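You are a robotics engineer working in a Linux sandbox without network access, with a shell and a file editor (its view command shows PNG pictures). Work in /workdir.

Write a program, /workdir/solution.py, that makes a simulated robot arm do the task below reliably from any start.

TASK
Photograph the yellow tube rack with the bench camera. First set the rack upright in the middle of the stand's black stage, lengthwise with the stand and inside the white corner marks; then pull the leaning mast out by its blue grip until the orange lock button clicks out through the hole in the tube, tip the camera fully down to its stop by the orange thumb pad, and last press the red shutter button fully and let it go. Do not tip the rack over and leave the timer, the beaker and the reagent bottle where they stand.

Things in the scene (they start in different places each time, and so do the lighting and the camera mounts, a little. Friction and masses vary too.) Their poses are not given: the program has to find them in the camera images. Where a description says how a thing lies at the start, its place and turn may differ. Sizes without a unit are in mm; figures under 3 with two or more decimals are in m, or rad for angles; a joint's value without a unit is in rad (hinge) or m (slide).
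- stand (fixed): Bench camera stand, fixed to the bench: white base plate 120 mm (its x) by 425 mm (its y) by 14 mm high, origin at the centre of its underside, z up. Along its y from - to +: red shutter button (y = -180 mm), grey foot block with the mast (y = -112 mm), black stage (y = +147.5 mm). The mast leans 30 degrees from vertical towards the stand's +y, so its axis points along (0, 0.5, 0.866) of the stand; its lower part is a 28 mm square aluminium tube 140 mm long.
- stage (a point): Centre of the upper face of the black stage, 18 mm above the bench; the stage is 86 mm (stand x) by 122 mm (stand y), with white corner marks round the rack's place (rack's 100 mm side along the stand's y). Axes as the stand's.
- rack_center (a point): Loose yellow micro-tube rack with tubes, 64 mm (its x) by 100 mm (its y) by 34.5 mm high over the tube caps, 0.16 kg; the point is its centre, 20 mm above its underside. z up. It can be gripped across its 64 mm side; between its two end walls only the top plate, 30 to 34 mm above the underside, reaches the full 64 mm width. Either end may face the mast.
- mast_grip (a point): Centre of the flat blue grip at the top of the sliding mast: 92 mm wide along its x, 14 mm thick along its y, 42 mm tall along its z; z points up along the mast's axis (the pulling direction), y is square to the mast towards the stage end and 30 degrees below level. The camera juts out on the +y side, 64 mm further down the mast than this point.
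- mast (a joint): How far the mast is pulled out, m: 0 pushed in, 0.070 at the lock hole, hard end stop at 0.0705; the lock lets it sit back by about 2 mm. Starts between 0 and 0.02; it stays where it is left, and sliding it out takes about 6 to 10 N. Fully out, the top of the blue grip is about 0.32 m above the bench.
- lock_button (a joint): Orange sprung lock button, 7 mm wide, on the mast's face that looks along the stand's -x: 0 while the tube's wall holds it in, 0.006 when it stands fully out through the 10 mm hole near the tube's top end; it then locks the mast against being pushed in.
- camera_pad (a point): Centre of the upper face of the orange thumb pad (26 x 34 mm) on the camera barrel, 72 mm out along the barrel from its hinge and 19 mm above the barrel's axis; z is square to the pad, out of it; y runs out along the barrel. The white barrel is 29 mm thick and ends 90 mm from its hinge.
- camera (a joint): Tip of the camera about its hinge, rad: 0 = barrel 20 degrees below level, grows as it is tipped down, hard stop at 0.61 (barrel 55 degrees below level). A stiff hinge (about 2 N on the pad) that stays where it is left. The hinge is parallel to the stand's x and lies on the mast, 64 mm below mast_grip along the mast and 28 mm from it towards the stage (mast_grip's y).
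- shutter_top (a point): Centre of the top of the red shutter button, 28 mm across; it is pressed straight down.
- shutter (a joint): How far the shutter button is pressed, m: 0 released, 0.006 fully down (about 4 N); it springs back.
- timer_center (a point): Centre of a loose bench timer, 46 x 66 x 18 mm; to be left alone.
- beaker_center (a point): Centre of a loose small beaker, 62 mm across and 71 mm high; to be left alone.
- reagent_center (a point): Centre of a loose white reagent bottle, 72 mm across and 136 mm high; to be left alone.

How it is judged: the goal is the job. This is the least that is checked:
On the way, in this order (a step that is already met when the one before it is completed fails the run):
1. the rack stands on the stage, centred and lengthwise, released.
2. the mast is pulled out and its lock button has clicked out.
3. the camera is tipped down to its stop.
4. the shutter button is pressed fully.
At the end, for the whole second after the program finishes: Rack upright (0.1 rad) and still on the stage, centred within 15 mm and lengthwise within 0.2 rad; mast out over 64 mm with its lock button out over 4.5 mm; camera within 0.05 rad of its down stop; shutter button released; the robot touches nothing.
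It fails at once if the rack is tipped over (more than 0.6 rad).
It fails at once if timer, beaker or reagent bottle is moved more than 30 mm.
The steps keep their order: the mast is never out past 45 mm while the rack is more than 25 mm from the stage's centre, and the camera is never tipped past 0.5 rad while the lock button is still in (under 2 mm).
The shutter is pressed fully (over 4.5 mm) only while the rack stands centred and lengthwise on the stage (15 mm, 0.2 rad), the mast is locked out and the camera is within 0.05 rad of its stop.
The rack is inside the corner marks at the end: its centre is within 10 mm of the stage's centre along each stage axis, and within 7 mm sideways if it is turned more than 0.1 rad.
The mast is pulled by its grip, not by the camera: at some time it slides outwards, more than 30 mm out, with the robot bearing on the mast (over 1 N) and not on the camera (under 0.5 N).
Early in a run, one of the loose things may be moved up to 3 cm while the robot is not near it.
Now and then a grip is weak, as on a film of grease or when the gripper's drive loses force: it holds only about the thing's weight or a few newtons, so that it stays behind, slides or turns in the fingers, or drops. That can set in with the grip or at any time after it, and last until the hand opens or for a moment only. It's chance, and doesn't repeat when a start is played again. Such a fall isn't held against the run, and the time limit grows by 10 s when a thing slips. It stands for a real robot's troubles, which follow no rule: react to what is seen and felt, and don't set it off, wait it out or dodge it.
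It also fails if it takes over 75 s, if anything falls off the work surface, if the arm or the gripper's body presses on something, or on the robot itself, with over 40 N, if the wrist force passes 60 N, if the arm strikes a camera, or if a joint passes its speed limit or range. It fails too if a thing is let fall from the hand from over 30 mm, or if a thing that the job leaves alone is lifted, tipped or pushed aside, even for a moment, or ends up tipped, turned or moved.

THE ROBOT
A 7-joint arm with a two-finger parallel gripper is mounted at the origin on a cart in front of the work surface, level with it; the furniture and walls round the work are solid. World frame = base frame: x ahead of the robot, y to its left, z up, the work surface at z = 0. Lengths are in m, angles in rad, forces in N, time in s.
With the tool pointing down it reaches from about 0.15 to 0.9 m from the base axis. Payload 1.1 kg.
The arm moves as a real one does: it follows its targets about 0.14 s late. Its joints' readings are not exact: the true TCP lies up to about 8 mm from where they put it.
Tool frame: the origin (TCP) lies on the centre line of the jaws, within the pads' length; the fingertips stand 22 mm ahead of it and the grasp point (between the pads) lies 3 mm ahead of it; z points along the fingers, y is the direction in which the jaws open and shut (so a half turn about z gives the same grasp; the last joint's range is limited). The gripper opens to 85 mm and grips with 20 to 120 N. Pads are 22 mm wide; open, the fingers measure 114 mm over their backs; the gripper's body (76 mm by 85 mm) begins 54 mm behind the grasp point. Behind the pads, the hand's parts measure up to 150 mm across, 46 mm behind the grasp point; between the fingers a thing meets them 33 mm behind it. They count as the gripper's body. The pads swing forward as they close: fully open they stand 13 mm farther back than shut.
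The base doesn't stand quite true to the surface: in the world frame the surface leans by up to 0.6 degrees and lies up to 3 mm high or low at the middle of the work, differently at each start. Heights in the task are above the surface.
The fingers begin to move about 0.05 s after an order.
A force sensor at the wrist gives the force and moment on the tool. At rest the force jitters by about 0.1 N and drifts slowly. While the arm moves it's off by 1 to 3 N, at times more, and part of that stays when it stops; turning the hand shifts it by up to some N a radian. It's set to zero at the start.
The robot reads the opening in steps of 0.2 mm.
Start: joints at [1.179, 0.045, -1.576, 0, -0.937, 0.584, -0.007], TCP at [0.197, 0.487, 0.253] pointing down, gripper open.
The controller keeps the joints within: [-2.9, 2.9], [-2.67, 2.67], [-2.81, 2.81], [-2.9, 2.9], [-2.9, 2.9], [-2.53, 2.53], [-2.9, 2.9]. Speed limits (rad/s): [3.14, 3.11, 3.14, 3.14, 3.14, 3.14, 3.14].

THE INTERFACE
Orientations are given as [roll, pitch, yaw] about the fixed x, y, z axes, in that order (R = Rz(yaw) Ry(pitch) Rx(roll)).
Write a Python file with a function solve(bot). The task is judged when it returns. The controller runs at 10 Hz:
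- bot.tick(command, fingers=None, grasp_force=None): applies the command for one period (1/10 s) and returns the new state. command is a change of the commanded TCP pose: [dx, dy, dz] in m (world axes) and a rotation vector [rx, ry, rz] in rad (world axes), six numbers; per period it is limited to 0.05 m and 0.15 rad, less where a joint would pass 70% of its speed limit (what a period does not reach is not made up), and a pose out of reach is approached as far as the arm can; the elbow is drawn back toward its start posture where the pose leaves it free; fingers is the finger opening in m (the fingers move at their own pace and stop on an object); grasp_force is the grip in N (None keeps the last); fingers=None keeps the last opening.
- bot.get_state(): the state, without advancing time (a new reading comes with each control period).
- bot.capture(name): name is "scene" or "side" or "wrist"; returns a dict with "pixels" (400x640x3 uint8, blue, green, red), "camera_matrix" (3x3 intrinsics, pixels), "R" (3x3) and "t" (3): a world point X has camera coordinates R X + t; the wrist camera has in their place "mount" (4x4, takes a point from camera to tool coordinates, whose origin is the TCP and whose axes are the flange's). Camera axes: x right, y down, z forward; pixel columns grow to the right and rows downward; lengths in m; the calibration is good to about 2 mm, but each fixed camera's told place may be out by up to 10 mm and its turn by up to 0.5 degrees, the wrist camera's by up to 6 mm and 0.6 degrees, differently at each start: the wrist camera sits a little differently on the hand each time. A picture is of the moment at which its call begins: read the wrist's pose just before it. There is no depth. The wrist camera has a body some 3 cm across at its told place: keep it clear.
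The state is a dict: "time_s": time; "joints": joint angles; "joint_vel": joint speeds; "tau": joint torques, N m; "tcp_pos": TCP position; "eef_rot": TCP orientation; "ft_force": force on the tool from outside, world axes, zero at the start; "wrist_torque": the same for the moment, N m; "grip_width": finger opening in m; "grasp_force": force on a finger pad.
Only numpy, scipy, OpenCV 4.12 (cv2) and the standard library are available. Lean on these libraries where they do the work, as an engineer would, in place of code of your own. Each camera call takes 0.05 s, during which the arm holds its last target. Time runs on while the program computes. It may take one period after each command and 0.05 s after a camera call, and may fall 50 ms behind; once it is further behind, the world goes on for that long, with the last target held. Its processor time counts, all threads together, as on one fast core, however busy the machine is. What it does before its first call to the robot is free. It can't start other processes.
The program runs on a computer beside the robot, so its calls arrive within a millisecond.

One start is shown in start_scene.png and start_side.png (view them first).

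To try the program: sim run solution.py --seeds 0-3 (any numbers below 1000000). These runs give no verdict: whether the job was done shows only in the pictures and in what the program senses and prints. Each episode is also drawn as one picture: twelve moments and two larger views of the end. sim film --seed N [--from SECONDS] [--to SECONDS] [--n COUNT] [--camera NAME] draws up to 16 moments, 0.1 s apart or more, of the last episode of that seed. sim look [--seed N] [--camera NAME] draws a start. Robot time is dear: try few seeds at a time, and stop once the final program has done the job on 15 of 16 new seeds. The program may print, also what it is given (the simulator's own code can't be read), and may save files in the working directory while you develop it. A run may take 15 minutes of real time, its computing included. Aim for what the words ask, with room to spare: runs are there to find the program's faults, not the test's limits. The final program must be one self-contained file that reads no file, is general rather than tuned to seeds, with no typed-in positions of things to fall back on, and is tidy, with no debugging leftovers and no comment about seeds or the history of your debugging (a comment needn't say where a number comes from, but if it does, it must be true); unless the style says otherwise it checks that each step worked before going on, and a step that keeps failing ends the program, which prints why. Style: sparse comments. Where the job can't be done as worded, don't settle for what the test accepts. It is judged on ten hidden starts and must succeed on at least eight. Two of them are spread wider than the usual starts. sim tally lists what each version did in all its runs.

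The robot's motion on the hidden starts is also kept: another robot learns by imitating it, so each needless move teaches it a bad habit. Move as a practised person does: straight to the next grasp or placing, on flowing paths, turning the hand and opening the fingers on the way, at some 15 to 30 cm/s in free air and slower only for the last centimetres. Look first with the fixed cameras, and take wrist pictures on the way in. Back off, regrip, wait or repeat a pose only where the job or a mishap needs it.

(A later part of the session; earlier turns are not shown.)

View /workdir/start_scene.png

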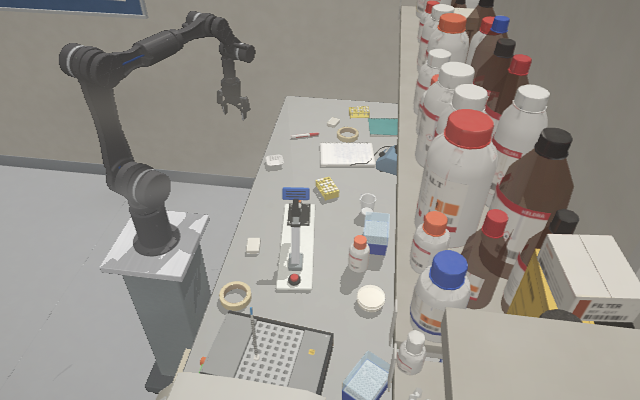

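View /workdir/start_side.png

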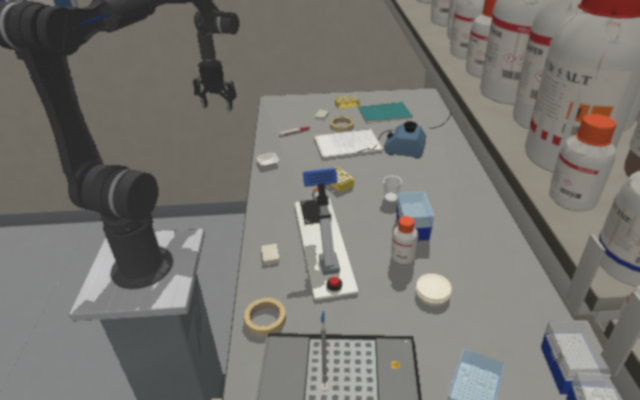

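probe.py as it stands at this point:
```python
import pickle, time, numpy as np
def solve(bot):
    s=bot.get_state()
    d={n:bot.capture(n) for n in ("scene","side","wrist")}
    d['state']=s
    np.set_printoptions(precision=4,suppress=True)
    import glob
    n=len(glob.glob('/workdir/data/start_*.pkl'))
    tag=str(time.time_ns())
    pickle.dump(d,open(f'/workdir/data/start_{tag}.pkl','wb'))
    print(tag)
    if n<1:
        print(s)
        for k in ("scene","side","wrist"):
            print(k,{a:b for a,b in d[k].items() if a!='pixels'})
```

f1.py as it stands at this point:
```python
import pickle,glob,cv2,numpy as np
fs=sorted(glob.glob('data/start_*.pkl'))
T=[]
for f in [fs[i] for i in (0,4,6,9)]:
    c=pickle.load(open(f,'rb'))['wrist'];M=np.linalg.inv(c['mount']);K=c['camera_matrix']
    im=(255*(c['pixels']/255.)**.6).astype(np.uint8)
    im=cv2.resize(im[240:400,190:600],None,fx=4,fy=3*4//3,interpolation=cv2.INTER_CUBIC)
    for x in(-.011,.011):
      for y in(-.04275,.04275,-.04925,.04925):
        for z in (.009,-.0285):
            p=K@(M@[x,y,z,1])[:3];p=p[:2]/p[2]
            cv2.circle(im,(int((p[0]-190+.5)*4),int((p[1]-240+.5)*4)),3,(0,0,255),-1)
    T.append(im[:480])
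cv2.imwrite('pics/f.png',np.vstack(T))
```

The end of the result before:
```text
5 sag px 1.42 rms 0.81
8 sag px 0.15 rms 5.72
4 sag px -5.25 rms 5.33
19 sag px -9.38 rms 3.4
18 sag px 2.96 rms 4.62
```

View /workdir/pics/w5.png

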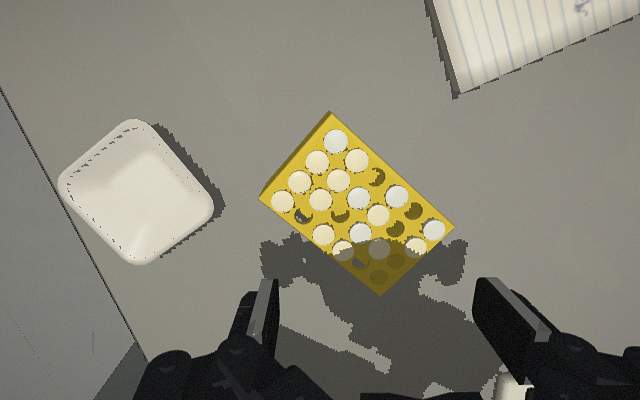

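```bash
cd /workdir; cat > d2.py <<'E'
import pickle,cv2,glob,numpy as np
from scipy.optimize import minimize_scalar
log,pics=pickle.load(open('data/p2.pkl','rb'))
def chains(im):
    g=cv2.GaussianBlur(cv2.cvtColor(im,cv2.COLOR_BGR2GRAY).astype('f'),(0,0),1.2)
    e=cv2.Canny(g.astype(np.uint8),10,25)
    ls=cv2.HoughLinesP(e,1,np.pi/720,100,minLineLength=170,maxLineGap=6);out=[]
    for l in (ls[:,0] if ls is not None else []):
        p0,p1=l[:2].astype(float),l[2:].astype(float);d=(p1-p0)/np.linalg.norm(p1-p0);n=np.array([-d[1],d[0]])
        t=np.linspace(.03,.97,60);o=np.arange(-2.5,2.5,.25)
        P=p0+t[:,None,None]*(p1-p0)+o[None,:,None]*n
        v=cv2.remap(g,P[...,0].astype('f'),P[...,1].astype('f'),cv2.INTER_LINEAR)
        gr=np.gradient(v,axis=1);gr=np.maximum(gr*np.sign(gr[:,8:12].sum()),0)**3+1e-9
        ed=(gr*o).sum(1)/gr.sum(1)
        c=np.polyfit(t,ed,2)
        if np.std(ed-np.polyval(c,t))<.25: out.append(p0+t[:,None]*(p1-p0)+ed[:,None]*n)
    return out
def k1(ims,K):
    C=[c for im in ims for c in chains(im)]
    def cost(k):
        s=0
        for c in C:
            u=cv2.undistortPoints(c[:,None],K,np.array([k,0,0,0]),P=K)[:,0]
            s+=np.linalg.svd(u-u.mean(0))[1][1]**2/len(u)
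        return s/len(C)
    r=minimize_scalar(cost,bounds=(-.3,.3),method='bounded');return len(C),round(r.x,4),round(r.fun**.5,3),round(cost(0)**.5,3)
print('probe',k1([c['pixels'] for s,c in pics],pics[0][1]['camera_matrix']))
D=[pickle.load(open(f,'rb')) for f in sorted(glob.glob('data/start_*.pkl'))]
for cam in('wrist','scene','side'):
    print(cam,k1([d[cam]['pixels'] for d in D],D[0][cam]['camera_matrix']))
E
python3 d2.py
```

```text
probe (41, np.float64(0.0087), np.float64(0.165), np.float64(0.172))
wrist (23, np.float64(0.0016), np.float64(0.168), np.float64(0.169))
scene (1, np.float64(0.0192), np.float64(0.22), np.float64(0.221))
side (58, np.float64(-0.001), np.float64(0.104), np.float64(0.104))
```

```bash
cd /workdir; i=0; for p in 0:1799223770877767274 1:1799223789201604350 2:1799223789120186142 3:1799223789988911203 4:1799223791270662580 5:1799223793955745270 6:1799223794129762575 7:1799223795704676211 8:1799223796662568356 9:1799223798596808170 10:1799223798571866352 11:1799223800092876040; do mv data/start_${p#*:}.pkl data/start_s$(printf %03d ${p%:*}).pkl; done
for s in 14 19 20 23 25 29 35 37 46 57 65 72; do t=$(sim run probe.py --seeds $s-$s | grep -E '^ +[0-9]{15}' | tr -d ' '); mv data/start_$t.pkl data/start_s$(printf %03d $s).pkl; done; ls data
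cat > c1.py <<'E'
import pickle,glob,cv2,numpy as np
fs=sorted(glob.glob('data/start_*.pkl'))
T=[]
for f in fs:
    d=pickle.load(open(f,'rb'));r=[]
    for cam in('scene','side'):
        im=d[cam]['pixels'][130:320,240:400]
        h,s,v=cv2.split(cv2.cvtColor(im,cv2.COLOR_BGR2HSV));o=cv2.merge([v//3]*3)
        o[(h>=19)&(h<=36)&(s>85)&(v>50)]=(0,255,255)
        o[(h>=100)&(h<=120)&(s>80)&(v>45)]=(255,100,0)
        o[((h<=5)|(h>=172))&(s>100)&(v>50)]=(0,0,255)
        r.append(o)
    t=np.hstack(r);cv2.putText(t,f[-7:-4],(2,12),0,.4,(255,255,255));T.append(t)
cv2.imwrite('pics/c.png',np.vstack([np.hstack(T[i:i+5]) if i<20 else np.hstack(T[i:]+[T[0]*0]) for i in range(0,24,5)]))
E
python3 c1.py
```

View /workdir/pics/c.png

```text
p2.pkl
start_s000.pkl
start_s001.pkl
start_s002.pkl
start_s003.pkl
start_s004.pkl
start_s005.pkl
start_s006.pkl
start_s007.pkl
start_s008.pkl
start_s009.pkl
start_s010.pkl
start_s011.pkl
start_s014.pkl
start_s019.pkl
start_s020.pkl
start_s023.pkl
start_s025.pkl
start_s029.pkl
start_s035.pkl
start_s037.pkl
start_s046.pkl
start_s057.pkl
start_s065.pkl
start_s072.pkl
```

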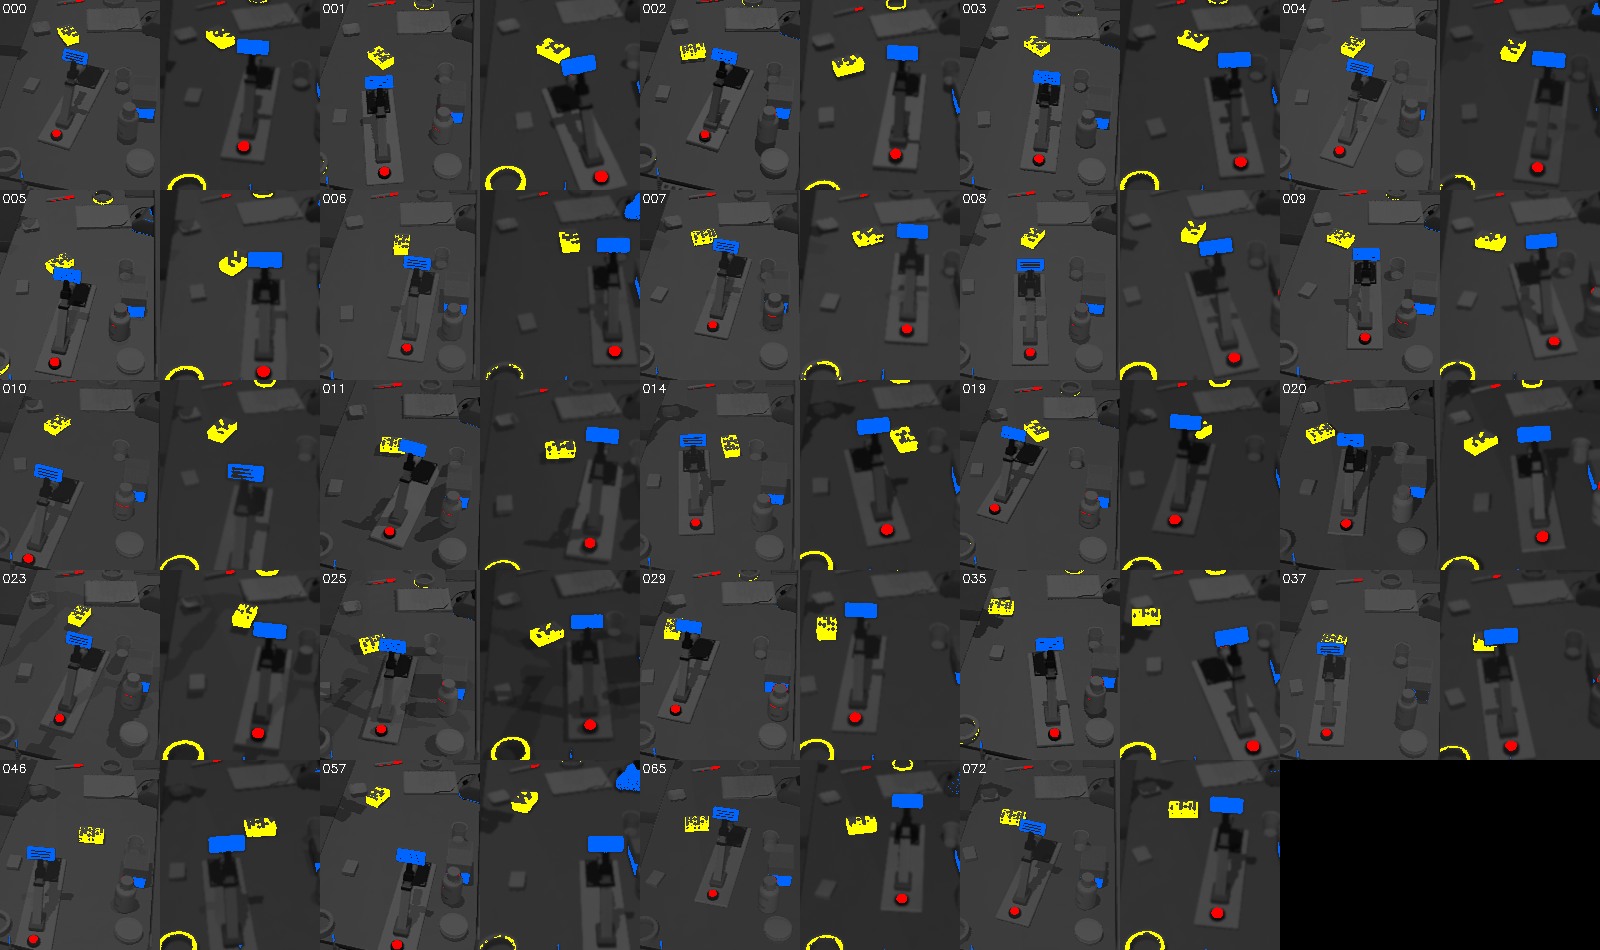

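```bash
cd /workdir; cat > vis0.py <<'E'
import itertools, cv2, numpy as np
from scipy.ndimage import map_coordinates
from scipy.optimize import least_squares, minimize
from scipy.spatial.transform import Rotation as Rot
def box(lo,hi): return np.array(list(itertools.product(*zip(lo,hi))),float)
def tip(w): return .022-.013*(w/.085)**2
def calib(shot,w,tipz=None,hw=.011,inset=.001,L=.03):
    K=shot['camera_matrix'];M=shot['mount']
    g=cv2.cvtColor(shot['pixels'],cv2.COLOR_BGR2GRAY).astype(np.float32)
    g=np.log(cv2.GaussianBlur(g,(0,0),.8)+10)
    z=tip(w) if tipz is None else tipz
    A=[];N=[];t=np.linspace(0,1,12)
    for s in(-1,1):
        y=s*w/2
        for a,b,n in (((.008,y,z),(-.008,y,z),(0,0,1)),((-hw,y,z-.004),(-hw,y,z-.024),(-1,0,0)),((hw,y+s*inset,z-.004),(hw,y+s*inset,z-L),(0,s,0)),((hw,y,z),(hw,y+s*.006,z),(1,0,1))):
            A.append(np.linspace(a,b,12));N.append(np.tile(n,(12,1)))
    A=np.vstack(A);N=np.vstack(N)
    def pr(X):
        p=X@K.T;return p[...,:2]/p[...,2:]
    C=(A-M[:3,3])@M[:3,:3];Nc=N@M[:3,:3]
    uv=pr(C).reshape(-1,12,2);d=uv[:,-1]-uv[:,0];n=np.repeat(np.c_[-d[:,1],d[:,0]]/np.linalg.norm(d,axis=1)[:,None],12,0)
    n*=np.sign(((pr(C+Nc*1e-3)-pr(C))*n).sum(1))[:,None]
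    def sc(X,r):
        uv=pr(X)
        f=lambda p:map_coordinates(g,[p[...,1],p[...,0]],order=1,mode='nearest')
        return np.tanh(1.5*(f(uv+r*n)-f(uv-r*n))).mean(-1)
    G=np.array(list(itertools.product(np.arange(-8,8.1,1),np.arange(-8,8.1,1),np.arange(-8,8.1,4))))*1e-3
    d0=G[np.argmax(sc(C+G[:,None],2.))]
    f=lambda x:-sc(C@Rot.from_rotvec([0,0,x[3]*.01]).as_matrix().T+x[:3]*1e-3,1.)
    x0=np.r_[d0*1e3,0]
    r=minimize(f,x0,method='Nelder-Mead',options=dict(initial_simplex=np.vstack([x0,x0+np.diag([.5,.5,1.5,.5])]),xatol=.03,fatol=1e-4))
    T=np.eye(4);T[:3,:3]=Rot.from_rotvec([0,0,r.x[3]*.01]).as_matrix();T[:3,3]=r.x[:3]*1e-3
    return M@np.linalg.inv(T),r.x,-r.fun,pr(C@T[:3,:3].T+T[:3,3])
if __name__=='__main__':
    import pickle,glob,time
    np.set_printoptions(precision=2,suppress=True)
    D=[pickle.load(open(f,'rb')) for f in sorted(glob.glob('data/start_*.pkl'))]
    T=[];X=[]
    for d in D:
        t=time.time();M,x,s,uv=calib(d['wrist'],d['state']['grip_width']);print(x,round(s,3),round(time.time()-t,3));X.append(x)
        im=(255*(d['wrist']['pixels']/255.)**.6).astype(np.uint8)
        im=cv2.resize(im[240:400,190:600],None,fx=4,fy=4,interpolation=cv2.INTER_CUBIC)
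        for p in uv:cv2.circle(im,(int((p[0]-190+.5)*4),int((p[1]-240+.5)*4)),2,(0,0,255),-1)
        T.append(im[:520])
    print(np.mean(X,0),np.std(X,0))
    cv2.imwrite('pics/f.png',np.vstack([T[i] for i in(0,4,10)]))
    for kw in [dict(hw=h) for h in(.0105,.011,.0115)]+[dict(inset=i) for i in(0,.0005,.0015)]:
        print(kw,np.mean([calib(d['wrist'],d['state']['grip_width'],**kw)[2] for d in D[:8]]))
E
python3 vis0.py
```

View /workdir/pics/f.png

```text
[ 2.04  5.13 -4.33 -0.48] 0.652 0.024
[-3.79  4.05 -4.37 -0.15] 0.636 0.022
[ 0.28  5.58  0.84 -1.15] 0.71 0.023
[ 0.41  2.01 -6.43 -0.18] 0.648 0.02
[ 0.17 -0.79  0.12 -0.47] 0.57 0.019
[ 1.73 -2.91 -2.63  0.25] 0.664 0.02
[ 2.01  2.97 -7.84 -0.23] 0.68 0.022
[-1.71  0.77 -2.31 -0.3 ] 0.7 0.022
[-2.12  3.44 -2.8   0.12] 0.673 0.021
[ 2.53  2.01 -5.57  0.06] 0.509 0.024
[-3.49  4.04 -0.   -0.06] 0.67 0.021
[ 1.19  5.38  1.85 -1.09] 0.689 0.023
[ 1.7   4.34 -4.19  0.08] 0.533 0.021
[-3.48  2.83 -0.5  -0.8 ] 0.724 0.021
[ 0.74  1.88 -6.2   0.06] 0.568 0.021
[ 0.76  2.96 -5.09  0.42] 0.693 0.02
[-3.44  4.08 -3.29 -0.18] 0.649 0.021
[ 0.61  5.32 -5.59 -0.55] 0.676 0.02
[ 0.13  4.16  4.23 -2.67] 0.715 0.021
[-2.06  2.07  2.75 -1.24] 0.738 0.021
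[-0.24 -1.77 -5.37 -0.37] 0.603 0.023
[ 0.   -0.29 -8.7   0.17] 0.686 0.019
[-2.66  2.29 -2.85  0.62] 0.599 0.024
[ 1.06 -0.04 -8.73 -0.2 ] 0.647 0.022
[-0.32  2.48 -3.21 -0.35] [1.95 2.27 3.46 0.67]
{'hw': 0.0105} 0.6685012876987457
{'hw': 0.011} 0.6575608775019646
{'hw': 0.0115} 0.6378858685493469
{'inset': 0} 0.5280082896351814
{'inset': 0.0005} 0.559021607041359
{'inset': 0.0015} 0.6952372491359711
```

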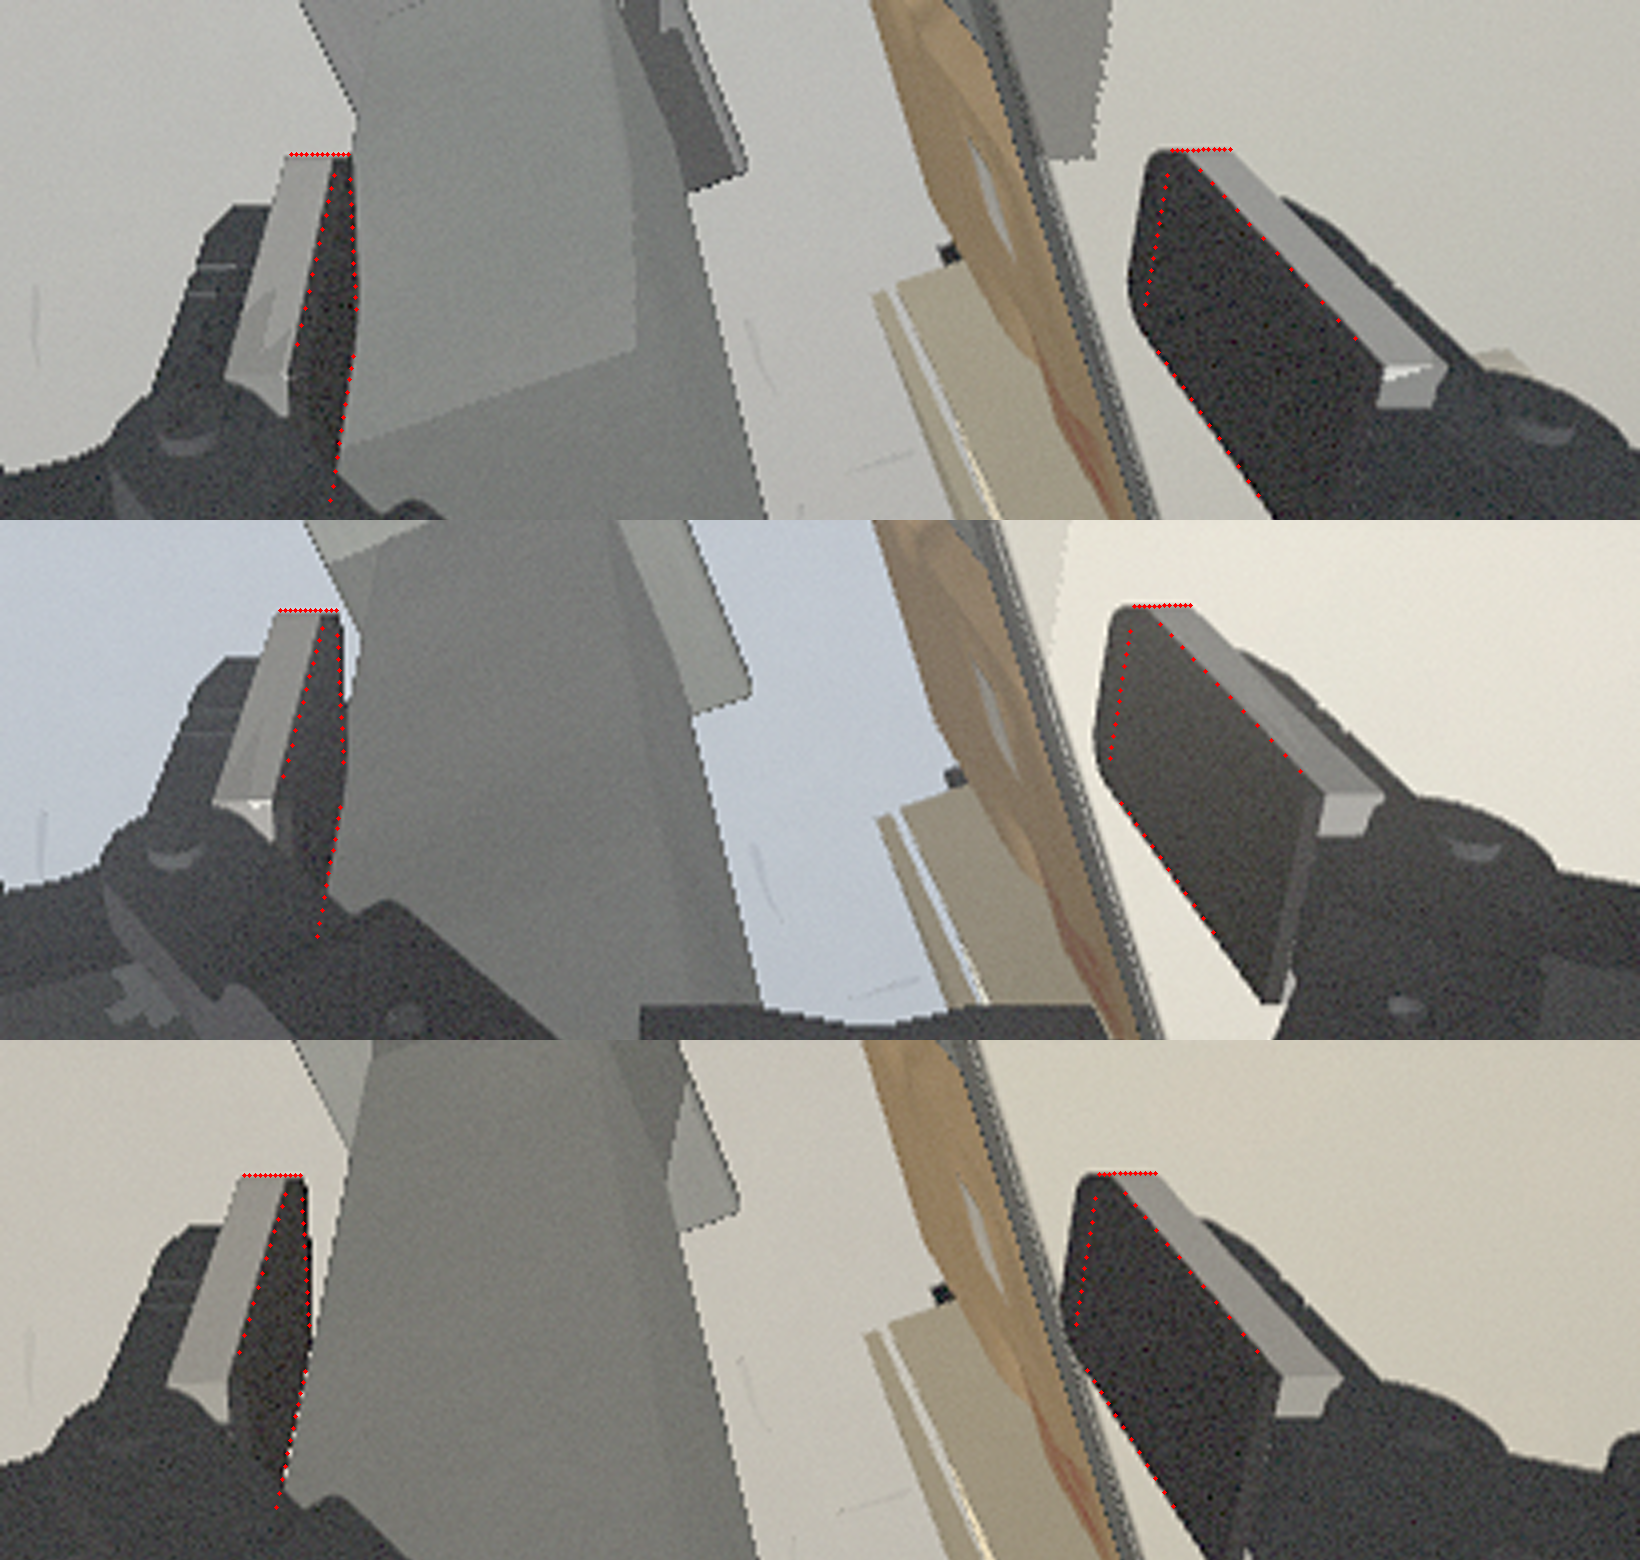

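```bash
cd /workdir; cat > f2.py <<'E'
from vis0 import *
import pickle,glob
np.set_printoptions(precision=2,suppress=True,linewidth=200)
D=[pickle.load(open(f,'rb')) for f in sorted(glob.glob('data/start_*.pkl'))]
K=D[0]['wrist']['camera_matrix'];M=D[0]['wrist']['mount'];w=.08549
def model(sh):
    hw,inset,top,dg,tz=sh*1e-3;z=tip(w);A=[];N=[]
    for s in(-1,1):
        y=s*(w/2+dg)
        for a,b,n in (((.007,y,z),(-.007,y,z),(0,0,1)),((-hw,y,z-.004),(-hw,y,z-.02),(-1,0,0)),((hw,y+s*inset,z-.004),(hw,y+s*inset,z-.03),(0,s,0)),((top,y+s*.001,z),(top,y+s*.006,z),(1,0,1)),
            ((hw,y+s*(.0065+tz),z-.002),(hw,y+s*(.0065+tz),z-.008),(0,s,0))):
            A.append(np.linspace(a,b,12));N.append(np.tile(n,(12,1)))
    return np.vstack(A),np.vstack(N)
def pr(A,x):
    X=(A-M[:3,3])@M[:3,:3]@Rot.from_rotvec([0,0,x[3]*.01]).as_matrix().T+x[:3]*1e-3
    p=X@K.T;return p[:,:2]/p[:,2:]
sh=np.array([11,1.5,11,0,0.]);X=np.array([calib(d['wrist'],w,inset=.0015)[1] for d in D])
for it,L in enumerate((5,3,2,2)):
    A,N=model(sh);obs=[]
    for d,x in zip(D,X):
        g=cv2.cvtColor(d['wrist']['pixels'],cv2.COLOR_BGR2GRAY).astype('f');g=cv2.GaussianBlur(g,(0,0),.7)
        uv=pr(A,x);e=uv.reshape(-1,12,2);dd=e[:,-1]-e[:,0];n=np.repeat(np.c_[-dd[:,1],dd[:,0]]/np.linalg.norm(dd,axis=1)[:,None],12,0)
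        n*=np.sign(((pr(A+N*1e-3,x)-uv)*n).sum(1))[:,None]
        o=np.arange(-L,L,.1);f=lambda k:map_coordinates(g,(uv[:,None]+(o[None,:,None]+k)*n[:,None]).transpose(2,0,1)[::-1],order=3)
        obs.append((uv+o[np.argmax(f(.5)-f(-.5),1)][:,None]*n,n))
    def res(v):
        A,_=model(v[:5]);X=v[5:].reshape(-1,4)
        return np.concatenate([((pr(A,x)-p)*n).sum(1) for x,(p,n) in zip(X,obs)]+[v[3:4]*GAP])
    GAP=.01
    r=least_squares(res,np.r_[sh,X.ravel()],loss='soft_l1',f_scale=.3);sh=r.x[:5];X=r.x[5:].reshape(-1,4)
    print(sh,np.median(r.fun[:-1].reshape(-1,10,12),axis=(0,2)),np.median(abs(r.fun)))
print(X,X.mean(0),X.std(0))
E
python3 f2.py
```

```text
[ 9.65  1.4   7.89 -5.18 -0.67] [ 0.06 -0.02  0.03 -0.02 -0.04 -0.02  0.   -0.06 -0.02  0.04] 0.1082218495700999
[16.37  2.35 13.28 20.87  3.26] [ 0.03 -0.04  0.04 -0.01 -0.07 -0.04 -0.01 -0.05 -0.01  0.02] 0.11699050186668103
[29.25  4.27 23.63 71.38 10.68] [ 0.02 -0.02  0.03  0.01 -0.24 -0.01  0.   -0.08 -0.02  0.12] 0.13318923333452526
[31.5   4.83 25.68 81.79 10.08] [-0.   -0.01  0.06 -0.    0.05  0.01 -0.07 -0.21 -0.08  0.41] 0.1745963938483603
[[ 52.69  80.5  283.23  -0.68]
 [ 35.59  77.39 284.16  -0.42]
 [ 50.14  82.19 289.66   0.66]
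 [ 47.94  71.24 277.95  -0.28]
 [ 47.35  63.03 296.89  -0.65]
 [ 51.98  56.59 288.82   0.52]
 [ 52.72  73.91 272.95  -0.29]
 [ 42.57  71.56 280.2   -0.42]
 [ 41.69  75.48 281.55   0.71]
 [ 54.66  70.92 280.12   0.26]
 [ 36.4   77.42 296.35  -0.35]
 [ 52.89  81.67 293.12   0.66]
 [ 51.61  78.   284.64   0.11]
 [ 38.83  74.29 286.36   1.01]
 [ 48.06  71.23 278.22  -0.29]
 [ 49.27  77.89 270.94   0.47]
 [ 36.47  77.72 286.04  -0.42]
 [ 48.86  81.03 279.44  -0.74]
 [ 50.7   76.65 299.19  -0.45]
 [ 43.53  71.81 296.92   0.39]
 [ 46.21  59.5  282.19  -0.37]
 [ 46.76  64.44 271.18   0.36]
 [ 39.14  75.82 277.65   0.66]
 [ 50.06  64.94 270.93  -0.36]] [ 46.51  73.13 283.7    0.  ] [5.72 6.84 8.32 0.52]
```

```bash
cd /workdir; sed -i 's/GAP=.01/GAP=1000/' f2.py; python3 f2.py
```

```text
[10.99  1.6   8.98 -0.    0.14] [ 0.06 -0.02  0.03 -0.02 -0.04 -0.01  0.   -0.06 -0.02  0.04] 0.1078898981069063
[11.    1.58  8.89  0.    0.04] [ 0.03 -0.02  0.02 -0.02 -0.09 -0.02  0.   -0.05  0.   -0.  ] 0.11913759726435057
[11.    1.58  8.89  0.    0.03] [ 0.01 -0.    0.01 -0.01 -0.12 -0.   -0.   -0.01 -0.   -0.02] 0.10936597570723257
[11.    1.58  8.89 -0.    0.03] [ 0.   -0.    0.   -0.01 -0.1  -0.   -0.   -0.01  0.   -0.  ] 0.10423527172986487
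[[ 1.85  4.28 -0.03 -0.76]
 [-3.98  3.13  0.14 -0.41]
 [ 1.26  4.62  2.21  0.63]
 [ 0.27  1.02 -1.91 -0.36]
 [ 0.01 -1.76  4.71 -0.74]
 [ 1.82 -4.15  1.89  0.42]
 [ 1.94  1.94 -3.57 -0.36]
 [-1.63  1.13 -1.25 -0.46]
 [-1.65  2.32 -0.69  0.66]
 [ 2.71  0.87 -1.04  0.2 ]
 [-3.69  3.13  4.36 -0.39]
 [ 2.17  4.4   3.21  0.69]
 [ 1.69  3.3   0.46  0.05]
 [-2.5   1.88  1.04  0.97]
 [ 0.34  1.04 -1.77 -0.37]
 [ 1.01  3.1  -4.24  0.61]
 [-3.68  3.26  0.91 -0.48]
 [ 0.52  4.44 -1.38 -0.74]
 [ 1.25  2.99  5.57 -0.48]
 [-1.14  1.09  4.47  0.37]
 [-0.33 -2.98 -0.43 -0.46]
 [-0.02 -1.4  -4.21  0.21]
 [-2.53  2.49 -1.97  0.67]
 [ 0.97 -1.14 -4.34 -0.39]] [-0.14  1.63  0.09 -0.04] [1.97 2.34 2.86 0.53]
```

```bash
cd /workdir; cat > ba.py <<'E'
from vis0 import *
import pickle
np.set_printoptions(precision=4,suppress=True,linewidth=200)
log,pics=pickle.load(open('data/p2.pkl','rb'))
K=pics[0][1]['camera_matrix'];M0=pics[0][1]['mount']
T=np.eye(4);T[:3,:3]=Rot.from_rotvec([0,0,-.0076]).as_matrix();T[:3,3]=[.00185,.00428,0];M=M0@np.linalg.inv(T)
def cam(k,rot=(0,0)):
    s=pics[k][0];W=np.eye(4);W[:3,:3]=Rot.from_euler('xyz',s['eef_rot']).as_matrix();W[:3,3]=s['tcp_pos']
    E=np.eye(4);E[:3,:3]=Rot.from_rotvec([rot[0],rot[1],0]).as_matrix();c=np.linalg.inv(M)@[0,0,0,1];E[:3,3]=c[:3]-E[:3,:3]@c[:3]
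    return K@np.linalg.inv(W@M@E)[:3]
def pr(P,X): p=X@P[:,:3].T+P[:,3];return p[:,:2]/p[:,2:]
def sd(poly,pts):
    h=poly[cv2.convexHull(poly.astype('f'),returnPoints=False)[:,0]];e=np.roll(h,-1,0)-h;n=np.c_[e[:,1],-e[:,0]]/np.linalg.norm(e,axis=1)[:,None]
    return (pts@n.T-(h*n).sum(1)).max(1)
def outline(k,kind,near):
    h,s,v=cv2.split(cv2.cvtColor(cv2.GaussianBlur(pics[k][1]['pixels'],(0,0),.6),cv2.COLOR_BGR2HSV))
    m={'stage':(v<62),'grip':(h>=100)&(h<=120)&(s>110)&(v>35),'pad':(h>=7)&(h<=18)&(s>130)&(v>50),'btn':((h<=5)|(h>=172))&(s>130)&(v>50),'house':(v<55)|(((h<=5)|(h>=172))&(s>60))}[kind].astype(np.uint8)
    m=cv2.morphologyEx(m,cv2.MORPH_CLOSE,np.ones((5,5) if kind!='stage' else (1,1)))
    cs=[c for c in cv2.findContours(m,cv2.RETR_EXTERNAL,cv2.CHAIN_APPROX_NONE)[0] if cv2.contourArea(c)>80]
    c=max(cs,key=lambda c:cv2.pointPolygonTest(c,tuple(map(float,near)),True))
    c=c[:,0].astype(float);return c[np.linspace(0,len(c)-1,80).astype(int)]
def cyl(r,z0,z1): a=np.arange(24)*np.pi/12;return np.array([[r*np.cos(t),r*np.sin(t),z] for t in a for z in(z0,z1)])
def rbox(h,c):
    h=np.array(h);return np.vstack([box(-(h-c*(1-e)),h-c*(1-e)) for e in np.eye(3)])
Rm=Rot.from_euler('x',-np.pi/6)
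names='x y z yaw tx ty rx ry gy gz th padt btop bh hr htop cham'.split()
v0=np.array([.553,.075,0,-.25,0,0,0,0,.02,.245,0,.004,.035,.006,.02,.026,.002])
sig=np.array([1,1,1,1,.01,.01,.01,.01,1,1,1,.003,1,.005,1,.005,.002])
def parts(v):
    S=Rot.from_rotvec([v[4],v[5],0])*Rot.from_euler('z',v[3]);o=v[:3];g=np.array([0,v[8],v[9]])
    hinge=g+Rm.apply([0,.028,-.064])
    P={'stage':box((-.043,.0865,.014),(.043,.2085,.018)),'grip':g+Rm.apply(rbox((.046,.007,.021),v[16])),
     'pad':hinge+Rot.from_euler('x',-np.radians(20)-v[10]).apply(box((-.013,.055,.019-v[11]),(.013,.089,.019))),
     'btn':cyl(.014,v[12]-v[13],v[12])+[0,-.18,0],'house':np.vstack([cyl(v[14],.014,v[15]),cyl(.014,.02,v[12])])+[0,-.18,0]}
    return {k:o+S.apply(p) for k,p in P.items()}
use={'stage':[6,7,8,9,10,11,12,13,14,15],'grip':[12,13,14,15,16,17],'pad':[8,10,11,12,13,14,15,16],'btn':[16,17,18],'house':[17,18]}
obs=[(k,n,outline(k,n,pr(cam(k),parts(v0)[n]).mean(0))) for n,ks in use.items() for k in ks]
def res(v):
    P=parts(v);return np.concatenate([sd(pr(cam(k,v[6:8]),P[n]),o)+.5 for k,n,o in obs]+[(v-v0)/sig])
r=least_squares(res,v0,loss='soft_l1',f_scale=.7,x_scale=.01)
for n,x in zip(names,r.x):print(n,round(x,4),end='; ')
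print()
for (k,n,o),e in zip(obs,r.fun[:80*len(obs)].reshape(-1,80)):print(k,n,np.median(e).round(2),np.median(abs(e)).round(2),end=' | ')
P=parts(r.x);T=[]
for k in (7,10,13,15,16,17):
    im=cv2.resize(pics[k][1]['pixels'],None,fx=1.5,fy=1.5)
    for n in P:cv2.polylines(im,[(cv2.convexHull(pr(cam(k,r.x[6:8]),P[n]).astype('f'))*1.5*16+4).astype(np.int32)],True,(0,255,0),1,16,4)
    T.append(im)
cv2.imwrite('pics/f.png',np.vstack([np.hstack(T[i:i+2]) for i in(0,2,4)]))
S=Rot.from_rotvec([r.x[4],r.x[5],0]);print('\ntable z at touch',r.x[2]+S.apply(np.array([.4075,-.072,0])-[r.x[0],r.x[1],0])[2])
E
python3 ba.py
```

View /workdir/pics/f.png

```text
x 0.5522; y 0.0758; z -0.0022; yaw -0.2517; tx -0.0019; ty 0.0121; rx 0.0021; ry 0.0059; gy 0.0009; gz 0.2299; th 0.0495; padt 0.0021; btop 0.0327; bh 0.0091; hr 0.0212; htop 0.0219; cham 0.0047; 
6 stage -0.3 0.43 | 7 stage 6.13 6.13 | 8 stage -0.39 0.45 | 9 stage -0.6 0.6 | 10 stage -0.6 0.6 | 11 stage -0.83 0.83 | 12 stage -0.98 0.98 | 13 stage -1.0 1.0 | 14 stage -0.78 0.78 | 15 stage -0.8 0.8 | 12 grip -0.27 0.45 | 13 grip -0.12 0.45 | 14 grip -0.41 0.53 | 15 grip -0.48 0.73 | 16 grip -0.01 0.36 | 17 grip -0.27 0.47 | 8 pad 0.03 0.34 | 10 pad 0.02 0.24 | 11 pad 0.06 0.21 | 12 pad 0.08 0.31 | 13 pad -0.04 0.3 | 14 pad -0.06 0.28 | 15 pad 0.0 0.28 | 16 pad 0.03 0.35 | 16 btn 0.15 0.3 | 17 btn 0.17 0.47 | 18 btn 0.2 1.27 | 17 house -0.38 0.42 | 18 house 0.36 1.08 | 
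table z at touch -0.0001587384414289926
```

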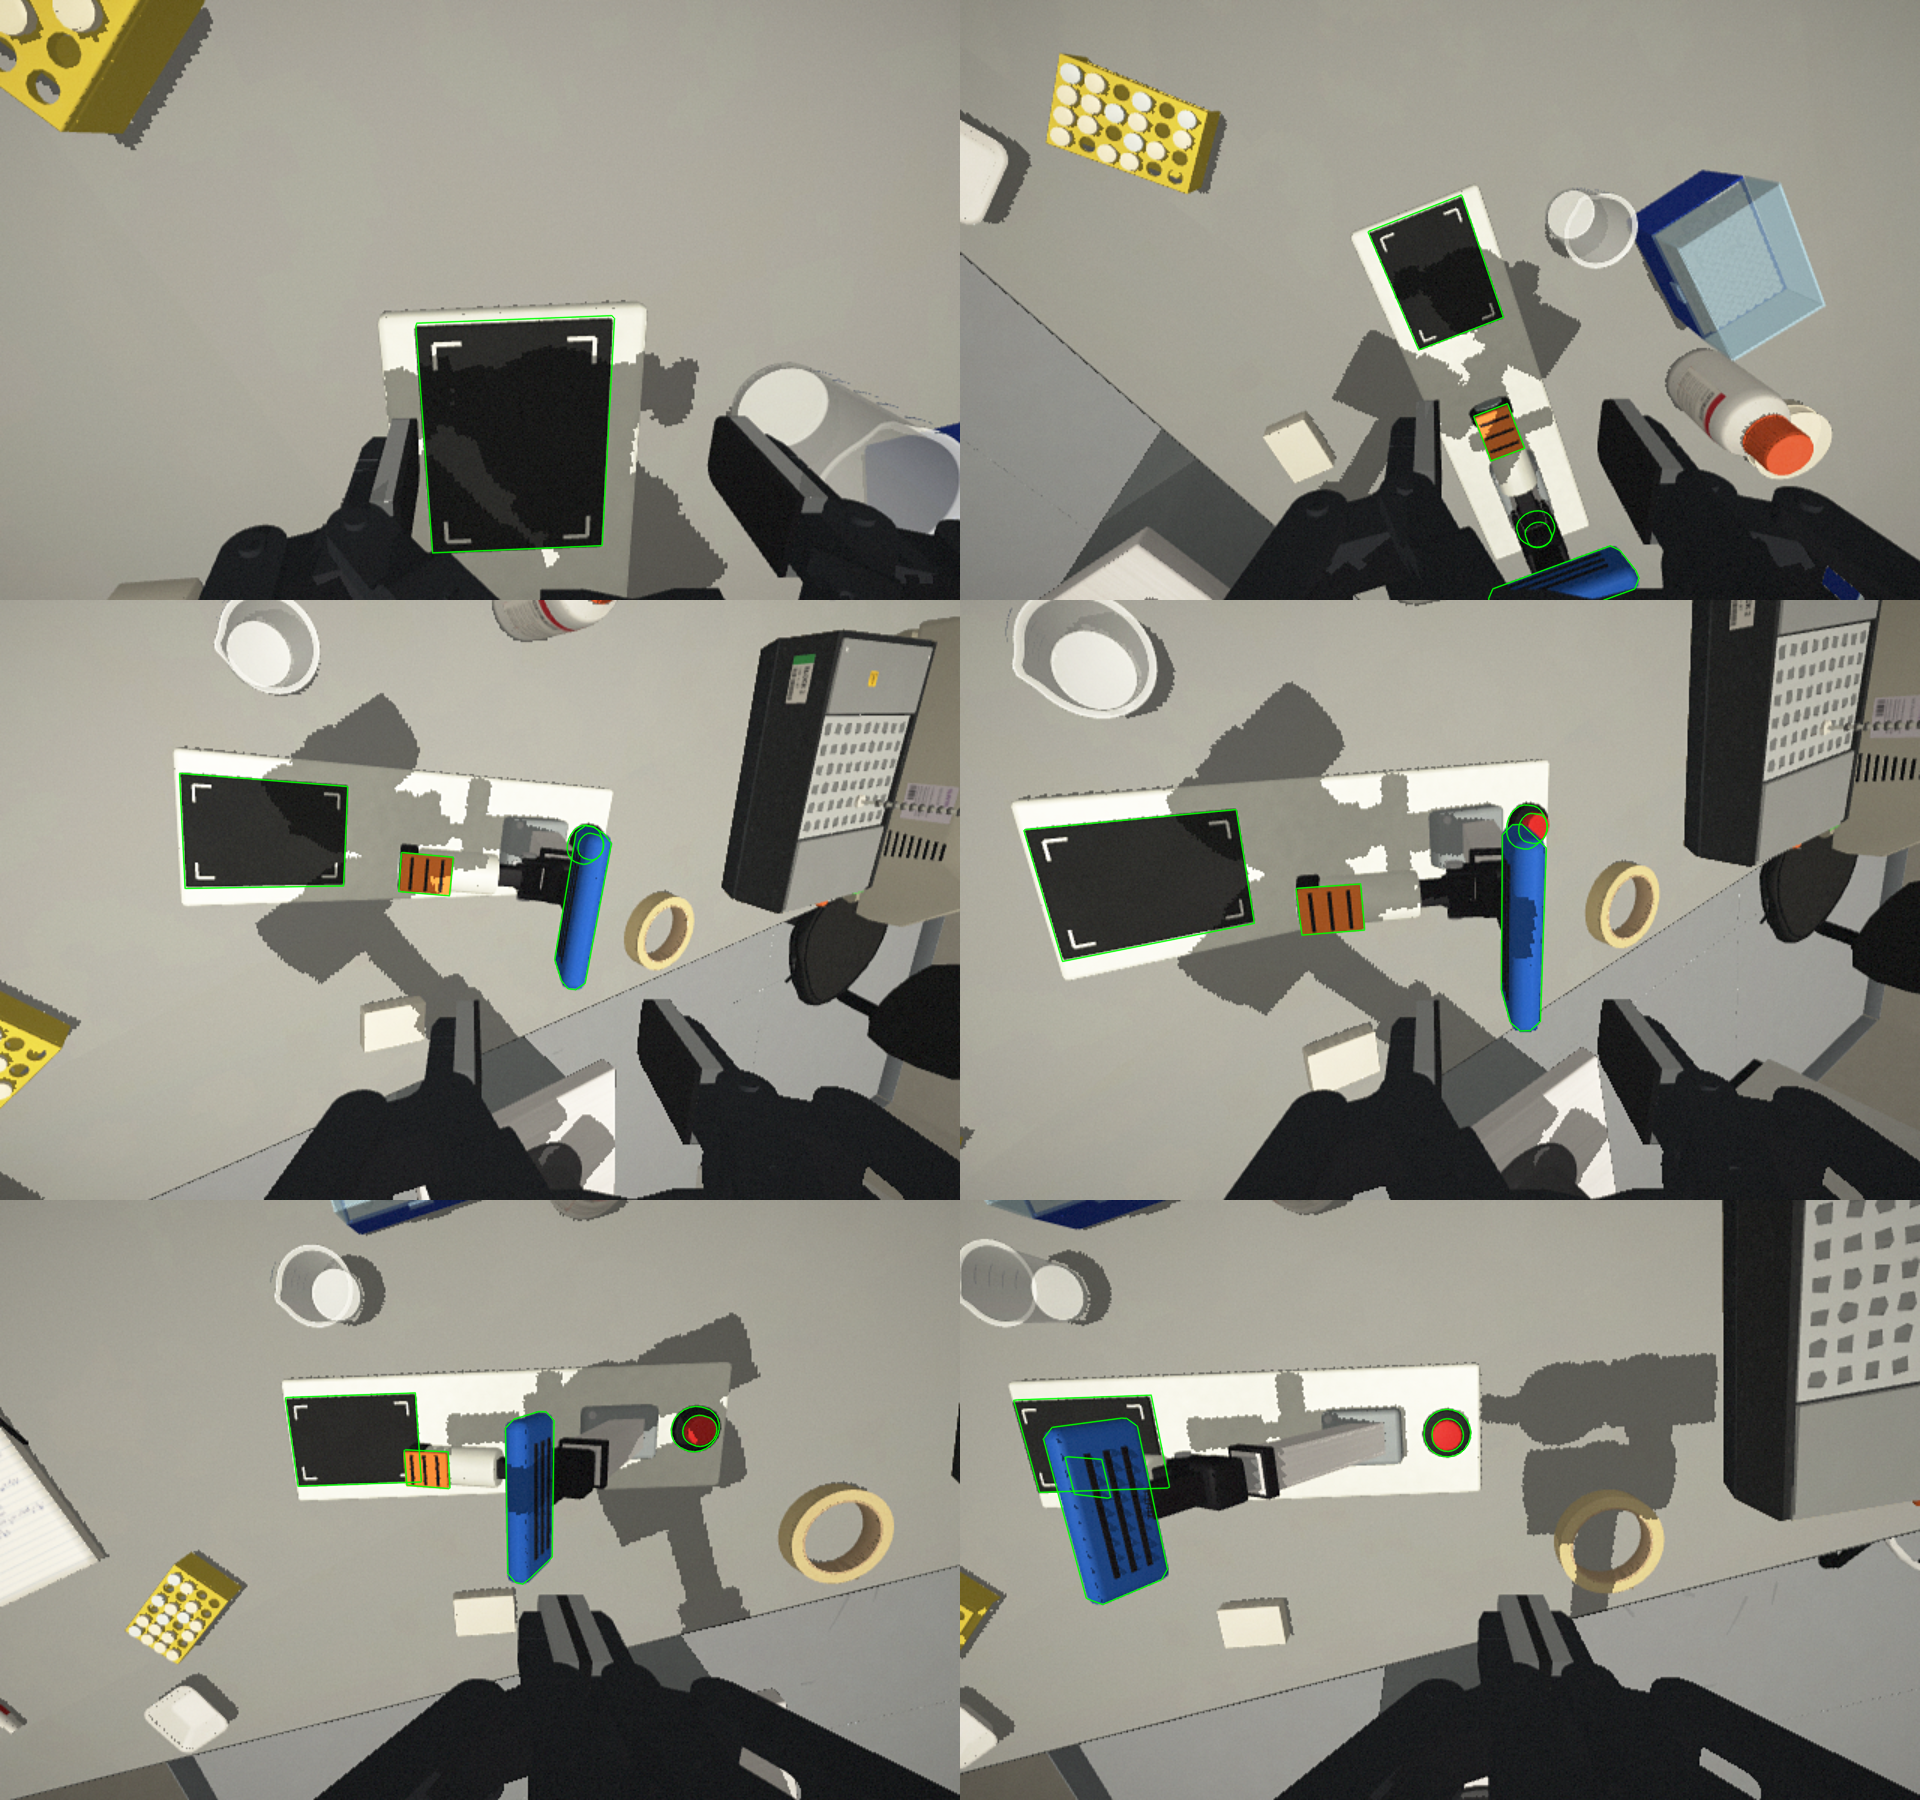

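```bash
cd /workdir; cat > o1.py <<'E'
import pickle,cv2,numpy as np
d=pickle.load(open('data/start_s010.pkl','rb'))
cv2.imwrite('pics/f.png',np.vstack([cv2.resize(d[c]['pixels'][150:400,160:640],None,fx=3,fy=3,interpolation=cv2.INTER_CUBIC) for c in('scene','side')]))
E
python3 o1.py
```

View /workdir/pics/f.png

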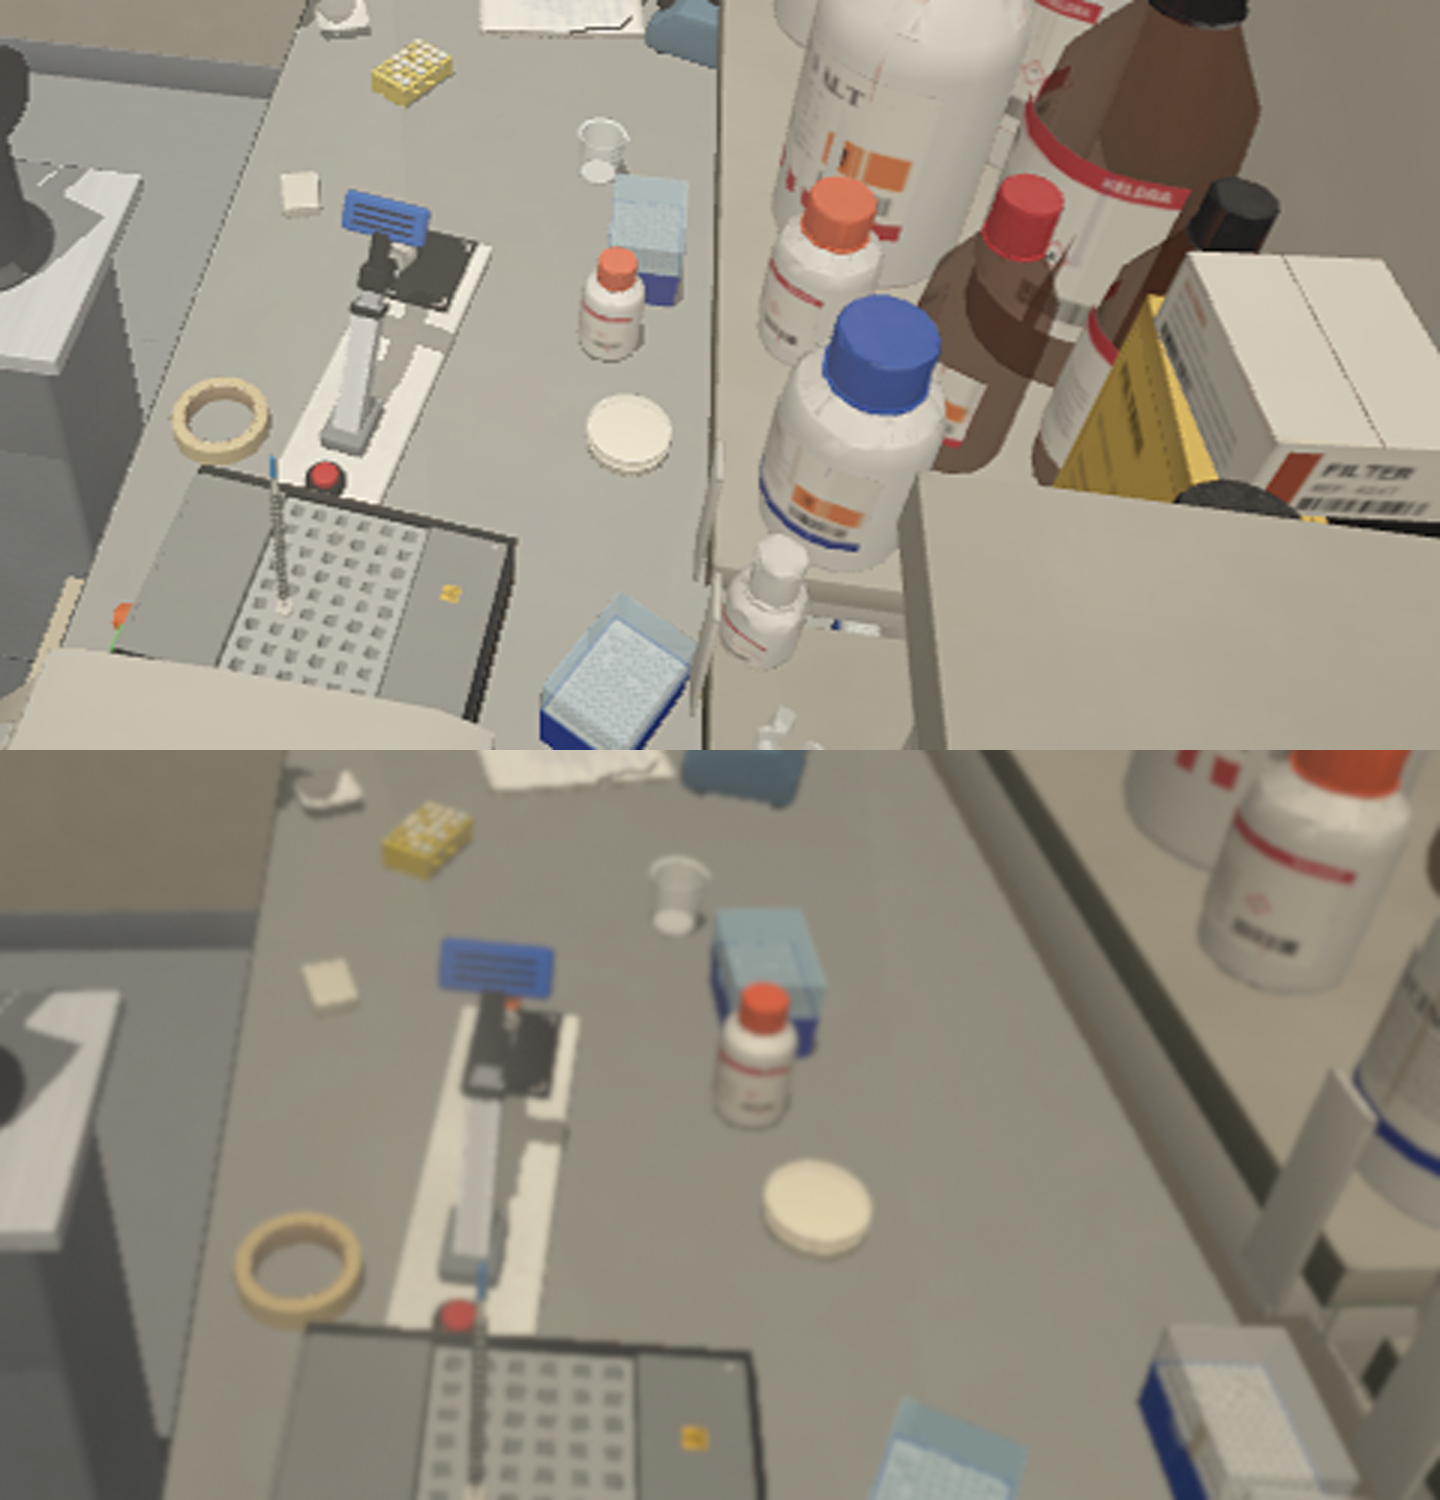

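```bash
cd /workdir; cat > o2.py <<'E'
import pickle,cv2,numpy as np
np.set_printoptions(precision=3,suppress=True)
d=pickle.load(open('data/start_s010.pkl','rb'))
P=[d[c]['camera_matrix']@np.c_[d[c]['R'],d[c]['t']] for c in('scene','side')]
for n,a,b in(('block corner R',(517,540),(752,1353)),('block corner L',(202,466),(308,1324)),('thermo top',(273,457),(482,1265)),('bottle cap',(618,262),(765,997)),('tipbox',(688,180),(804,910)),('shelf bottle cap',(840,200),(1352,735)),('shelf bracket',(718,440),(1338,1072)),('red',(325,474),(458,1314))):
    X=cv2.triangulatePoints(*P,np.array([a[0]/3+160,a[1]/3+150]),np.array([b[0]/3+160,(b[1]-750)/3+150]));print(n,(X[:3]/X[3]).ravel())
E
python3 o2.py
```

```text
block corner R [ 0.705 -0.337  0.064]
block corner L [ 0.376 -0.296  0.058]
thermo top [ 0.503 -0.448  0.3  ]
bottle cap [0.778 0.017 0.108]
tipbox [0.858 0.207 0.071]
shelf bottle cap [ 0.902 -0.435  0.638]
shelf bracket [ 0.832 -0.595  0.578]
red [ 0.489 -0.238 -0.009]
```

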